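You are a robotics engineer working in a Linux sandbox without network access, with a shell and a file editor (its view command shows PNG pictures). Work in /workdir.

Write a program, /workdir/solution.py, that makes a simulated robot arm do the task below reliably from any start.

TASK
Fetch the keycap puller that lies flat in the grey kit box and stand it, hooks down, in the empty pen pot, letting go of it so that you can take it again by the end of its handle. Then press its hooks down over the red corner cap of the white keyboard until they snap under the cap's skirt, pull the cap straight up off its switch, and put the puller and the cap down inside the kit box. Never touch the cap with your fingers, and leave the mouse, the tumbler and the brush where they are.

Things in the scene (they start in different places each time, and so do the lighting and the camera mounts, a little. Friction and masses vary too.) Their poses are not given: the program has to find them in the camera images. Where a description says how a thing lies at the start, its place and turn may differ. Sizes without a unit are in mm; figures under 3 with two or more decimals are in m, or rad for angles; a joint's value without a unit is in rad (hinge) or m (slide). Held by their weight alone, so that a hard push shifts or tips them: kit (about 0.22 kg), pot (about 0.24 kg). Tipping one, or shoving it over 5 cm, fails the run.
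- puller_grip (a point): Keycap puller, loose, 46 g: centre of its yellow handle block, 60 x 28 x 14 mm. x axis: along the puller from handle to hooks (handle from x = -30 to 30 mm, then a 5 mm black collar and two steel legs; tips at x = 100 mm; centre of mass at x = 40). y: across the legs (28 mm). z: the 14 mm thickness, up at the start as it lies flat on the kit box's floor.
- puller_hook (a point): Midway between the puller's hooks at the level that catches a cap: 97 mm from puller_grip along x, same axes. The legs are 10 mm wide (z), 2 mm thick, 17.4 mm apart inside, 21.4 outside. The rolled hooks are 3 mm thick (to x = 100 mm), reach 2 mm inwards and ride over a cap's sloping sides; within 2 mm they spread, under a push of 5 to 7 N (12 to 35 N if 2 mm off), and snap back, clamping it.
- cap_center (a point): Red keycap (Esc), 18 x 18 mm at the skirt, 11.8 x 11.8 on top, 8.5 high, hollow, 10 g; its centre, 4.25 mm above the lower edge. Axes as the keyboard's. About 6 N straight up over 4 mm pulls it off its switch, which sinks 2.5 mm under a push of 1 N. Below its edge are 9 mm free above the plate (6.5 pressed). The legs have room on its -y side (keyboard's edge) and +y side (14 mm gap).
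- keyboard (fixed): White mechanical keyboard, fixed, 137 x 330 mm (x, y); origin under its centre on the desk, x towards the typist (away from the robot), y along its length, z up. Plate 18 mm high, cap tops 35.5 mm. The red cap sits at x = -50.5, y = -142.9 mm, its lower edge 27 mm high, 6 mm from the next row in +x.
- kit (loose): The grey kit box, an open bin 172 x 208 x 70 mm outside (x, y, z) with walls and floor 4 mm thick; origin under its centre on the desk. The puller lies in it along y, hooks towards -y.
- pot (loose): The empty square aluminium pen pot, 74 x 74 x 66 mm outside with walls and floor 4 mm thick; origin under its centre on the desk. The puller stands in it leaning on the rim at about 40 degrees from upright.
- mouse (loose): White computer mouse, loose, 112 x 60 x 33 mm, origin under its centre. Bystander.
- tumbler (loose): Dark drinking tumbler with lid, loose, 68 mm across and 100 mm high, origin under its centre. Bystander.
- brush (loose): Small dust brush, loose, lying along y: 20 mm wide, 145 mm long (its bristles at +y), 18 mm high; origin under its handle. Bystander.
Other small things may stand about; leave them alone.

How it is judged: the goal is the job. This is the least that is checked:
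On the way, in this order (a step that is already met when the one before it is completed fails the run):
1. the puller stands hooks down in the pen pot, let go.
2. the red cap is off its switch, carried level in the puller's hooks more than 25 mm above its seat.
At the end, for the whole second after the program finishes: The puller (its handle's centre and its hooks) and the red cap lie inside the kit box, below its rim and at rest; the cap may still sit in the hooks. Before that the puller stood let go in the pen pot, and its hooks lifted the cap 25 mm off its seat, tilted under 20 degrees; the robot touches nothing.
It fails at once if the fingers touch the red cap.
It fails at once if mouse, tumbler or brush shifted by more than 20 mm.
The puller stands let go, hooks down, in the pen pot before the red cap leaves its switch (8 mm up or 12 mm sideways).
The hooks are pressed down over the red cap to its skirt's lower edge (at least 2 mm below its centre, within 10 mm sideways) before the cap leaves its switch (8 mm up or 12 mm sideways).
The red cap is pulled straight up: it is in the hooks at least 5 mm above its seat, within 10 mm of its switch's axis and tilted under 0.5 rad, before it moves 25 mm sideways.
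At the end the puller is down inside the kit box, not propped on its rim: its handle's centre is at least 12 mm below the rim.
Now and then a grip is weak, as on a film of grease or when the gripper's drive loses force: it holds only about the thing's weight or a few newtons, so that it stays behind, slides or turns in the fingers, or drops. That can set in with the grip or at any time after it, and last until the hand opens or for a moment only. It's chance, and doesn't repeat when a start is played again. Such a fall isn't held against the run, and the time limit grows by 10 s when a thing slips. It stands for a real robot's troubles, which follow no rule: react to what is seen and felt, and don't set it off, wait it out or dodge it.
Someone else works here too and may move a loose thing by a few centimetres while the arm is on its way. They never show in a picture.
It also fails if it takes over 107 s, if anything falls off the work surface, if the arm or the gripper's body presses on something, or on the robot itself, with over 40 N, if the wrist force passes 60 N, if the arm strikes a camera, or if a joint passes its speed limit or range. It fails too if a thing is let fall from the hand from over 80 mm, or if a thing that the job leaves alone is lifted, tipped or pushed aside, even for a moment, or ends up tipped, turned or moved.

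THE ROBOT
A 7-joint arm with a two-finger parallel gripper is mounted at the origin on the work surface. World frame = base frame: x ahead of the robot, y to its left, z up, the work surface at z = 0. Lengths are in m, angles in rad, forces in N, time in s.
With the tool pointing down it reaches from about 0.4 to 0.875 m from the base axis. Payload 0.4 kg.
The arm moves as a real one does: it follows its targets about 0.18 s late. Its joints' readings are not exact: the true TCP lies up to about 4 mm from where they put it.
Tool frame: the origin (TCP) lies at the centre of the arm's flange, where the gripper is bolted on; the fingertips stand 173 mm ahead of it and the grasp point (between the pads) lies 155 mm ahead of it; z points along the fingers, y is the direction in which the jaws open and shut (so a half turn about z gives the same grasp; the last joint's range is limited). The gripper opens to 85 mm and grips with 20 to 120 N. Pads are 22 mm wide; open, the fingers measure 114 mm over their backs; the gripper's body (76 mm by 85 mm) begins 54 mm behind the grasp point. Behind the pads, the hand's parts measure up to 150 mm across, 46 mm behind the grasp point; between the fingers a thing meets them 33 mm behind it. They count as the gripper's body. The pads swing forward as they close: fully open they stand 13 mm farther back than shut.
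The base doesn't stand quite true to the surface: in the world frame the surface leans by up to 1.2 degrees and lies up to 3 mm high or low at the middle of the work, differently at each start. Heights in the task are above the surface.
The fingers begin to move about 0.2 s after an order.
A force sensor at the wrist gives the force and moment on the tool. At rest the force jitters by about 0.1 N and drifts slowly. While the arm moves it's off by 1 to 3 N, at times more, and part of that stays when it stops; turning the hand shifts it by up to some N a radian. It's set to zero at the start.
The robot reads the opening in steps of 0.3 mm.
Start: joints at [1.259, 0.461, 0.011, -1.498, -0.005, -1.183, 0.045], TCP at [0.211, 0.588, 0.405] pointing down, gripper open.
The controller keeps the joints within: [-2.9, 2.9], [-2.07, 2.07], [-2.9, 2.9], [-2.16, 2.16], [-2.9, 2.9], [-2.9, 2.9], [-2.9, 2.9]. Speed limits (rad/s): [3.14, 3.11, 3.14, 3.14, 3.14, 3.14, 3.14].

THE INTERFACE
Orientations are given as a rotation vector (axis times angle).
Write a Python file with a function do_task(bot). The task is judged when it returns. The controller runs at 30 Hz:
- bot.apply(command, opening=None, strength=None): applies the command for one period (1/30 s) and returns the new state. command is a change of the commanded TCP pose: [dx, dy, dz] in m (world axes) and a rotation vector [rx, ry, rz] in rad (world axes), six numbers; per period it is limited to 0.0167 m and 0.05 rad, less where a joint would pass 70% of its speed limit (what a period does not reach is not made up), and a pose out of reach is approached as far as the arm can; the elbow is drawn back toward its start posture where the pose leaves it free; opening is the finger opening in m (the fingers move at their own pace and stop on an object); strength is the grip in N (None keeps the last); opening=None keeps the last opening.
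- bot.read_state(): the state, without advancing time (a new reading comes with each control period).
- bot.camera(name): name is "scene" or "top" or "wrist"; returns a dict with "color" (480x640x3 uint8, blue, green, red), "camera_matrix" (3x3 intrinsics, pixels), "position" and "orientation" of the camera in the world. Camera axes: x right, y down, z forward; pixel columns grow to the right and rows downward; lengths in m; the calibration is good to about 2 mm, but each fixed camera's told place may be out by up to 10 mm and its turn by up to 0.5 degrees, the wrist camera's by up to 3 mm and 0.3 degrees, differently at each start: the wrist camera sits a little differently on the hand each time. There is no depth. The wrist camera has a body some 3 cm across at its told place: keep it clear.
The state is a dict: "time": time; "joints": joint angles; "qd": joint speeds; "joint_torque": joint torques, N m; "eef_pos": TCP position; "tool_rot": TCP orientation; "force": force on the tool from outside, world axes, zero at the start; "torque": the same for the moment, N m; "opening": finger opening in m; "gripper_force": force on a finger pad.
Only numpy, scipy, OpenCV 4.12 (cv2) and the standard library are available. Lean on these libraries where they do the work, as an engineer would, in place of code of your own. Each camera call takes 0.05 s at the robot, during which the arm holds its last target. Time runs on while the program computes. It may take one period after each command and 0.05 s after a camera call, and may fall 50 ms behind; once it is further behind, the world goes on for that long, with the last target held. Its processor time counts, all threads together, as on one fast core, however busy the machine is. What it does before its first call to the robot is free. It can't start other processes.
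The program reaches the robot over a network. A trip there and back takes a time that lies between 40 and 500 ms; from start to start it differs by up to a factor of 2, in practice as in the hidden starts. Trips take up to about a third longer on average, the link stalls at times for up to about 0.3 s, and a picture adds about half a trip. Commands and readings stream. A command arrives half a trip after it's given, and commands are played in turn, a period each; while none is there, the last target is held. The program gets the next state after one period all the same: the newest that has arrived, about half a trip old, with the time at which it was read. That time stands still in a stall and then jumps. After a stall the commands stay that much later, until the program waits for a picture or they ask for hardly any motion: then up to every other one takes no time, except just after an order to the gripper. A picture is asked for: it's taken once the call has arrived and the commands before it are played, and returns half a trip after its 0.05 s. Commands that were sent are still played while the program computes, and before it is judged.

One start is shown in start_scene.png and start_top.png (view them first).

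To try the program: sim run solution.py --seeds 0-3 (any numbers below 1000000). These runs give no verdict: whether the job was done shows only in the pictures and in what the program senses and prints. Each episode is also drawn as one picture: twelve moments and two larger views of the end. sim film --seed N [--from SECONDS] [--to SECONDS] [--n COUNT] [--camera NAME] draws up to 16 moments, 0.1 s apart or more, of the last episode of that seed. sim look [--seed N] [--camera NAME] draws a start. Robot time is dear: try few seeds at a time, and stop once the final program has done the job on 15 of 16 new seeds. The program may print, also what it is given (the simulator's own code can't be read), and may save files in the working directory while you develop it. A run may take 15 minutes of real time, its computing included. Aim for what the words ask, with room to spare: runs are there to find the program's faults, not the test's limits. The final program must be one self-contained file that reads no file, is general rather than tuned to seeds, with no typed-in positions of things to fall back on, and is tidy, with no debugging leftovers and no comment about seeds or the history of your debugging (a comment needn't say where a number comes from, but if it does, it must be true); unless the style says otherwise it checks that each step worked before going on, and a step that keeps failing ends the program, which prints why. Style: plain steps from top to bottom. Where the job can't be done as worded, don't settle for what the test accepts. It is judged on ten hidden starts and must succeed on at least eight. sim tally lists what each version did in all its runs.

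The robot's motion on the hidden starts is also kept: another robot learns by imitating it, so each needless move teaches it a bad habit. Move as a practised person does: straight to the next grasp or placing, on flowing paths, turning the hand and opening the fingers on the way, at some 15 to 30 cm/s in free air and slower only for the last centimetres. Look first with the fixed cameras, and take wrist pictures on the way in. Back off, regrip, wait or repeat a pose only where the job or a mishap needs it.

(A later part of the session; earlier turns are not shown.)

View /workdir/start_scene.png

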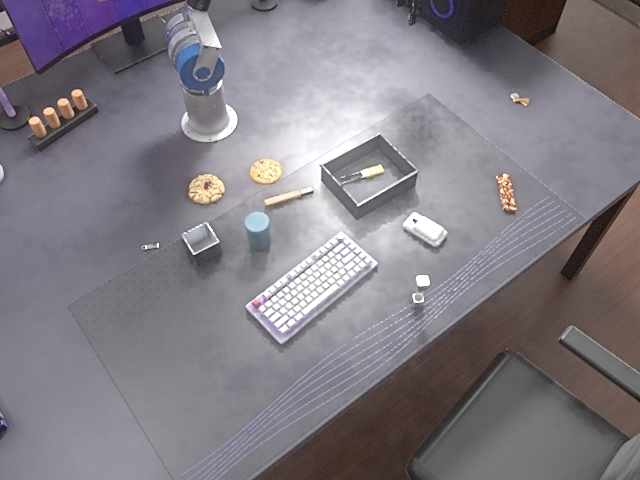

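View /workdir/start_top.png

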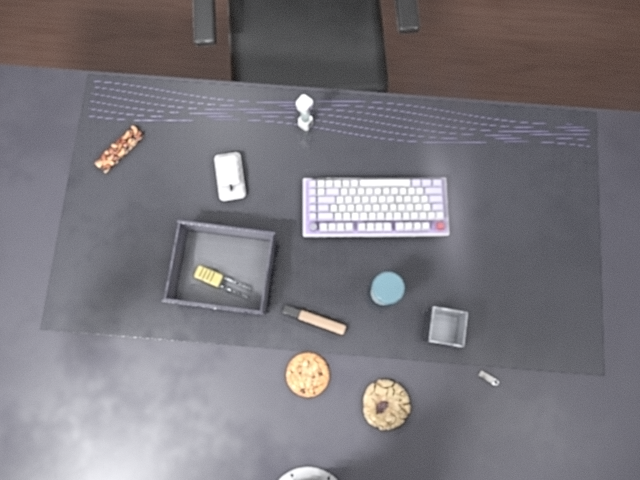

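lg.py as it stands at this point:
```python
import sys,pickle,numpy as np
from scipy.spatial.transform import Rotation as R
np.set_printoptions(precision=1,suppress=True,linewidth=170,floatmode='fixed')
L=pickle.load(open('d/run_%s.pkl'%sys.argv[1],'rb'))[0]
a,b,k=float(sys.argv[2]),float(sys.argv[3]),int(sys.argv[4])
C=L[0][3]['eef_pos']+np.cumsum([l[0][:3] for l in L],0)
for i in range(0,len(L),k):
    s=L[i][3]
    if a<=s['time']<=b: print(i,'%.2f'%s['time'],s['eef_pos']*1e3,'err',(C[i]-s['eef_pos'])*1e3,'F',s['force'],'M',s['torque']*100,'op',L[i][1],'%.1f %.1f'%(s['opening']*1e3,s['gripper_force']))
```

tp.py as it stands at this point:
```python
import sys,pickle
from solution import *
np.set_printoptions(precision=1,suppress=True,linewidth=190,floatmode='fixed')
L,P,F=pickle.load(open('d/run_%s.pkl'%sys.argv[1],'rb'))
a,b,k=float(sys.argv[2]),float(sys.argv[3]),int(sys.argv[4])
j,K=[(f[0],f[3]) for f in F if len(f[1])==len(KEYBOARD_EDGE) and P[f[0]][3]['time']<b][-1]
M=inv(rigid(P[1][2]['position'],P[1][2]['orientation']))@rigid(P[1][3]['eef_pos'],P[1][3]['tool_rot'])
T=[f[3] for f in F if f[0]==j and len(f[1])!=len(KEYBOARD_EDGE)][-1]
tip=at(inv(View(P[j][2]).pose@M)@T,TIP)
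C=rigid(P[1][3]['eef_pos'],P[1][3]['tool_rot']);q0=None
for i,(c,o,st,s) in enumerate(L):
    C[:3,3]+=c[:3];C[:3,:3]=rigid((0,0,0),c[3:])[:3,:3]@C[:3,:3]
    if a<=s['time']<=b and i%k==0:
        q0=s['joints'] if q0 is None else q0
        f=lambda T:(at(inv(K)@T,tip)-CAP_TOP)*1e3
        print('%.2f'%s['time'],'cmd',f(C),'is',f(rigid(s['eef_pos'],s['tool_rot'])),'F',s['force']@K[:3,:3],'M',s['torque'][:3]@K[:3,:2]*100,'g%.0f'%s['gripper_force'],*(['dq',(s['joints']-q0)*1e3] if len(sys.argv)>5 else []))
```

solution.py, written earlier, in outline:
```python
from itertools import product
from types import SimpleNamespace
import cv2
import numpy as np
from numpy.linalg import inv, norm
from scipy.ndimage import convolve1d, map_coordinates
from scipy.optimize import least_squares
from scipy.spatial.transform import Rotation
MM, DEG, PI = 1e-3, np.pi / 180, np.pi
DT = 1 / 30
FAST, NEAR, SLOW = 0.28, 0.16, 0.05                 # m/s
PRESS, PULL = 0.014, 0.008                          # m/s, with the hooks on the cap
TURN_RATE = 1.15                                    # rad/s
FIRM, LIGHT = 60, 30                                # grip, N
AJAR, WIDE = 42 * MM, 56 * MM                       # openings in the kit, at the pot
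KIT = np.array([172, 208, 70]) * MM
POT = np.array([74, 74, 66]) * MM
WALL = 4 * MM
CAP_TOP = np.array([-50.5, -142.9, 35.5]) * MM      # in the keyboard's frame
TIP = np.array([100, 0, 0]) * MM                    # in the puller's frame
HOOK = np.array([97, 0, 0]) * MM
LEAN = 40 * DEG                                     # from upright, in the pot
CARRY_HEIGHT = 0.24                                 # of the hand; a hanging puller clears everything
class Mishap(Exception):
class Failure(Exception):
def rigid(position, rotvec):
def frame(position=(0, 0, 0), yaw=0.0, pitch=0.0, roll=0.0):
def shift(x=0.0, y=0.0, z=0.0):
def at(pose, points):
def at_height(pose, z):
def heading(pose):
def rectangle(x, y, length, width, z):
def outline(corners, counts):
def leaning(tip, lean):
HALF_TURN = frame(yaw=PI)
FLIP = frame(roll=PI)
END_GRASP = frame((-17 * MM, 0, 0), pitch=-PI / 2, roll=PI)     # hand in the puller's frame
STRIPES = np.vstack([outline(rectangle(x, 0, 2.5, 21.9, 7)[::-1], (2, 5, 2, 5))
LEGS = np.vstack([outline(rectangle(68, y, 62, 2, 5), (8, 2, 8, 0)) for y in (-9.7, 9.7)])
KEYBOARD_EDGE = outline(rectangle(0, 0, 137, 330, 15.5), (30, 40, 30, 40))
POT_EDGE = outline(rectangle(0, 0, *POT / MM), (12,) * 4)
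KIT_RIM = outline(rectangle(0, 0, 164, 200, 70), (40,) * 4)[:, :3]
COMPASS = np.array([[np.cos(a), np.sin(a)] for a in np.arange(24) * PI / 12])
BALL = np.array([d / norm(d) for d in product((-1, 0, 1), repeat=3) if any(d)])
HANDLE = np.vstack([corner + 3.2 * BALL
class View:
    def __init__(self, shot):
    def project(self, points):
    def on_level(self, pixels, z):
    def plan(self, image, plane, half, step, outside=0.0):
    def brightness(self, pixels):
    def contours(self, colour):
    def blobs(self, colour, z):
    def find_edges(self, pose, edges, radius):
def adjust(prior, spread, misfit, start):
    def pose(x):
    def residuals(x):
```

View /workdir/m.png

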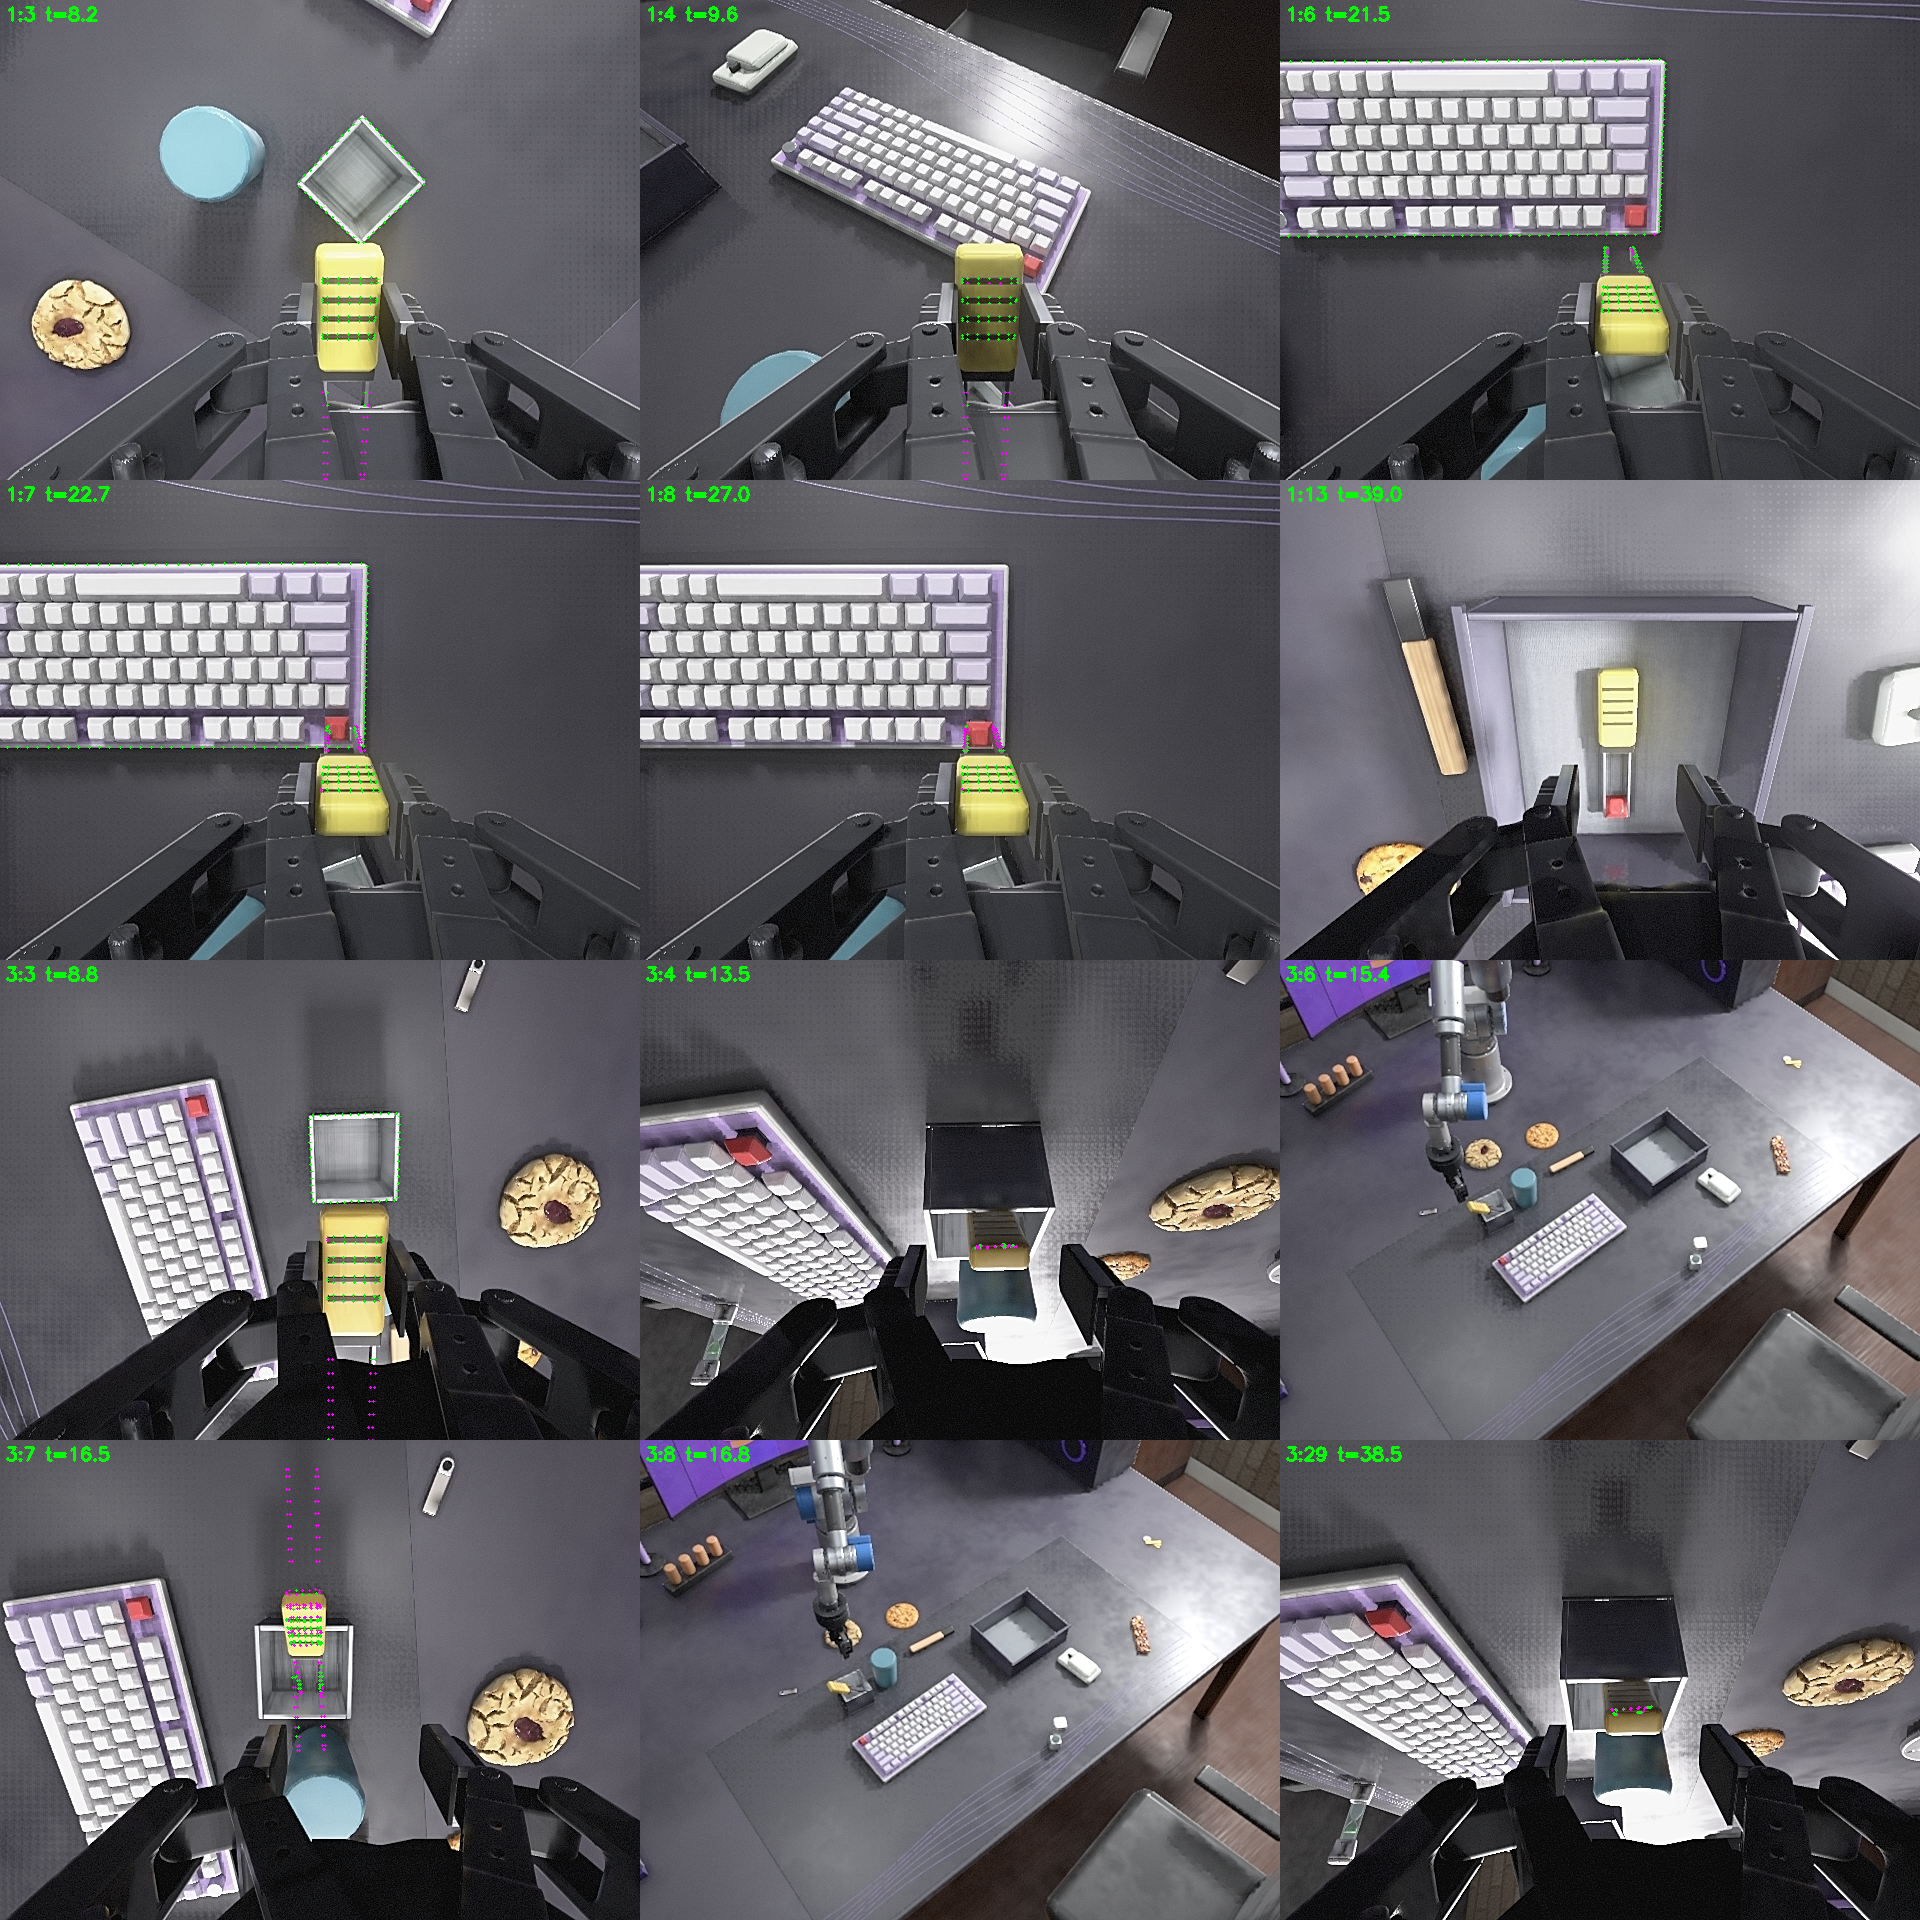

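```bash
cd /workdir; python3 lg.py 1 32 36 6; python3 tp.py 1 22.8 26.9 5; python3 - <<'E'
from solution import *
import pickle
o=[]
for s,i in((1,7),(1,8),(1,10),(1,11),(3,5),(0,7)):
    P=pickle.load(open('d/run_%d.pkl'%s,'rb'))[1];v=View(P[i][2]);y=205 if s<3 else 130
    im=cv2.resize(v.bgr[y:y+160,295:400],None,fx=6,fy=6,interpolation=cv2.INTER_CUBIC)
    for col in('red','yellow'):
        for c in v.contours(col): cv2.polylines(im,[(c-[295,y])*6+3],True,(255,0,0))
    print(s,i,[(cv2.contourArea(c),c.min(0),c.max(0),v.hsv[tuple(c.mean(0).astype(int)[::-1])]) for c in v.contours('red')])
    o.append(im)
cv2.imwrite('m.png',np.vstack([np.hstack(o[:3]),np.hstack(o[3:])]))
E
```

View /workdir/m.png

```text
882 32.21 [ 664.5 -252.1  313.8] err [-0.3 -0.6  2.4] F [-3.5 -0.3 -0.6] M [-1.6  6.7 -1.5] op None 27.6 30.4
888 32.41 [ 664.4 -252.1  314.5] err [-0.2 -0.6 36.6] F [-3.4  0.3 -1.4] M [-2.1  6.6 -0.9] op None 27.6 30.4
894 32.61 [ 664.2 -252.3  335.3] err [-3.5  9.3 60.2] F [-2.9 -1.0 -2.3] M [-1.9  6.7 -1.2] op None 27.6 30.4
900 32.79 [ 662.6 -250.9  377.3] err [-17.0  51.0  24.7] F [-3.2  0.1  1.4] M [-4.3  1.6 -1.0] op None 27.6 30.4
906 33.01 [ 651.9 -221.7  402.9] err [-24.6  74.5  -3.7] F [-6.1  1.3  2.7] M [-4.1  3.5 -1.1] op None 27.6 30.4
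912 33.20 [ 636.3 -174.3  403.3] err [-28.0  81.0  -7.1] F [-1.6 -1.1 -0.8] M [-2.4  1.4 -0.3] op None 27.6 30.3
918 33.41 [ 617.4 -119.5  400.6] err [-29.4  81.5  -7.5] F [-2.9  0.4 -2.5] M [-0.3  0.9 -0.4] op None 27.6 30.3
924 33.60 [598.9 -67.0 397.9] err [-32.4  85.1  -7.9] F [-1.9  0.2 -1.2] M [ 1.8 -2.3 -0.4] op None 27.6 30.3
930 33.80 [578.3 -11.2 394.7] err [-34.8  85.9  -8.2] F [-0.4 -0.2 -1.5] M [ 4.0 -4.0 -0.2] op None 27.6 30.3
936 34.01 [555.3  47.6 391.3] err [-36.6  83.8  -8.3] F [-0.5 -1.4 -1.2] M [ 7.6 -4.3 -0.1] op None 27.6 30.3
942 34.21 [531.6 104.5 387.9] err [-39.1  83.1  -8.5] F [-0.8 -1.3 -1.3] M [10.9 -4.4 -0.4] op None 27.6 30.3
948 34.41 [506.1 161.2 384.4] err [-32.1  63.6  -7.5] F [-0.5  1.1 -2.3] M [15.5 -2.3 -0.8] op None 27.6 30.3
954 34.61 [482.8 209.5 381.3] err [-10.8  19.1  -4.7] F [-0.2  2.2  0.3] M [24.8  1.8 -1.5] op None 27.6 30.3
960 35.24 [471.9 228.0 378.1] err [ 0.2  1.1 -2.3] F [ 0.5  1.4 -0.3] M [19.3  0.3 -0.8] op None 27.6 30.3
966 35.43 [471.7 228.2 376.6] err [  0.3  10.6 -18.4] F [0.9 1.8 0.5] M [17.7 -0.4  0.0] op None 27.6 30.3
972 35.64 [471.4 233.1 367.5] err [  0.4  24.6 -44.8] F [1.4 0.9 0.9] M [17.5 -1.1 -1.1] op None 27.6 30.3
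978 35.84 [471.7 249.4 338.4] err [ -0.0  26.9 -53.4] F [ 1.4  2.5 -0.2] M [26.6  0.3 -0.7] op None 27.6 30.4
22.80 cmd [ 0.9 -1.3  3.6] is [-0.8 -4.0  5.2] F [-3.5  0.5 -0.5] M [-0.9  6.5] g30
22.97 cmd [ 1.1 -0.8  1.2] is [ 0.2 -2.3  4.8] F [-3.0  0.5 -0.1] M [0.0 6.5] g30
23.13 cmd [ 0.9 -0.8 -1.1] is [ 1.1 -1.4  3.3] F [-3.7  0.3 -1.0] M [-0.1  5.6] g30
23.29 cmd [ 0.6 -0.9 -3.4] is [ 1.7 -1.2  1.4] F [-3.3  0.2 -0.1] M [-0.2  6.0] g30
23.47 cmd [ 0.1 -1.0 -5.8] is [ 1.7 -1.4 -0.8] F [-3.2 -0.2 -0.3] M [-5.6  5.9] g30
23.63 cmd [-0.3 -1.1 -8.1] is [ 1.0 -1.4 -3.3] F [-3.7 -0.1 -0.3] M [-6.3  2.5] g30
23.80 cmd [ -0.5  -1.3 -10.5] is [ 0.5 -1.5 -5.6] F [-3.2 -0.3  1.1] M [-3.5  3.0] g30
23.97 cmd [ -0.6  -1.3 -12.8] is [ 0.3 -1.5 -7.8] F [-2.7  0.7  2.1] M [-0.2  1.0] g30
24.13 cmd [ -0.7  -1.4 -15.2] is [ -0.6  -1.3 -10.9] F [-3.8  0.2 -0.2] M [-8.0  5.4] g30
24.30 cmd [ -0.4  -1.6 -17.5] is [ -0.8  -1.4 -13.5] F [-3.1 -0.2 -0.1] M [-4.6  7.0] g30
24.47 cmd [ -0.4  -1.6 -17.5] is [ -0.5  -1.5 -15.5] F [-3.7  0.4  2.1] M [1.0 8.5] g30
24.63 cmd [ -0.4  -1.5 -16.4] is [ -0.3  -1.9 -15.6] F [-4.1  0.8  7.2] M [15.0 18.7] g31
24.80 cmd [ -0.3  -1.3 -15.1] is [ -0.4  -1.7 -15.6] F [-3.7  0.7  6.5] M [ 9.5 11.4] g31
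24.97 cmd [ -0.2  -1.3 -13.7] is [ -0.5  -1.5 -15.6] F [-3.4  0.2  6.0] M [0.6 2.7] g30
25.12 cmd [ -0.0  -1.3 -12.4] is [ -0.8  -1.2 -15.6] F [-2.5 -0.2  3.4] M [-13.8 -14.6] g30
25.30 cmd [  0.3  -1.5 -11.1] is [ -1.9  -0.8 -15.0] F [-3.1 -0.5 -0.6] M [-26.1   2.5] g30
25.47 cmd [ 0.8 -1.7 -9.7] is [ -1.0  -1.0 -13.4] F [-3.6 -0.7 -0.6] M [-19.3   8.5] g30
25.63 cmd [ 1.0 -1.8 -8.4] is [  0.0  -1.2 -11.8] F [-3.4 -0.6 -0.7] M [-13.0   8.0] g30
25.80 cmd [ 0.9 -1.9 -7.0] is [  0.6  -1.3 -10.5] F [-3.5  0.0 -0.8] M [-7.5  7.1] g30
25.97 cmd [ 0.7 -2.0 -5.7] is [ 0.6 -1.4 -9.7] F [-3.2  0.2 -0.6] M [-4.3  5.6] g30
26.13 cmd [ 0.6 -2.0 -4.3] is [ 0.2 -1.4 -9.1] F [-3.5 -0.1 -1.2] M [-4.3  6.2] g30
26.30 cmd [ 0.6 -2.1 -3.0] is [-0.1 -1.2 -7.5] F [-2.7 -0.3 -5.8] M [-10.4  -3.6] g30
26.47 cmd [ 0.6 -2.1  1.1] is [ 0.0 -1.6 -4.6] F [-3.8  0.9 -3.6] M [ 5.5 18.5] g30
26.63 cmd [ 0.4 -2.1  5.2] is [ 1.5 -2.7 -0.1] F [-3.4  0.0 -0.6] M [-0.4  6.4] g30
26.80 cmd [ 0.4 -2.1  6.0] is [ 1.1 -2.4  3.3] F [-3.9 -0.1 -0.4] M [-0.9  6.1] g30
1 7 [(483.5, array([324, 235], dtype=int32), array([348, 260], dtype=int32), array([  0, 143, 189], dtype=uint8))]
1 8 [(569.5, array([326, 240], dtype=int32), array([351, 266], dtype=int32), array([  0, 143, 194], dtype=uint8))]
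1 10 [(636.0, array([326, 242], dtype=int32), array([353, 269], dtype=int32), array([  0, 141, 193], dtype=uint8))]
1 11 [(648.0, array([327, 244], dtype=int32), array([357, 270], dtype=int32), array([  0, 123, 166], dtype=uint8))]
3 5 [(343.0, array([172, 243], dtype=int32), array([195, 262], dtype=int32), array([  0, 120, 245], dtype=uint8))]
0 7 [(540.5, array([327, 231], dtype=int32), array([357, 256], dtype=int32), array([  0, 134, 124], dtype=uint8))]
```

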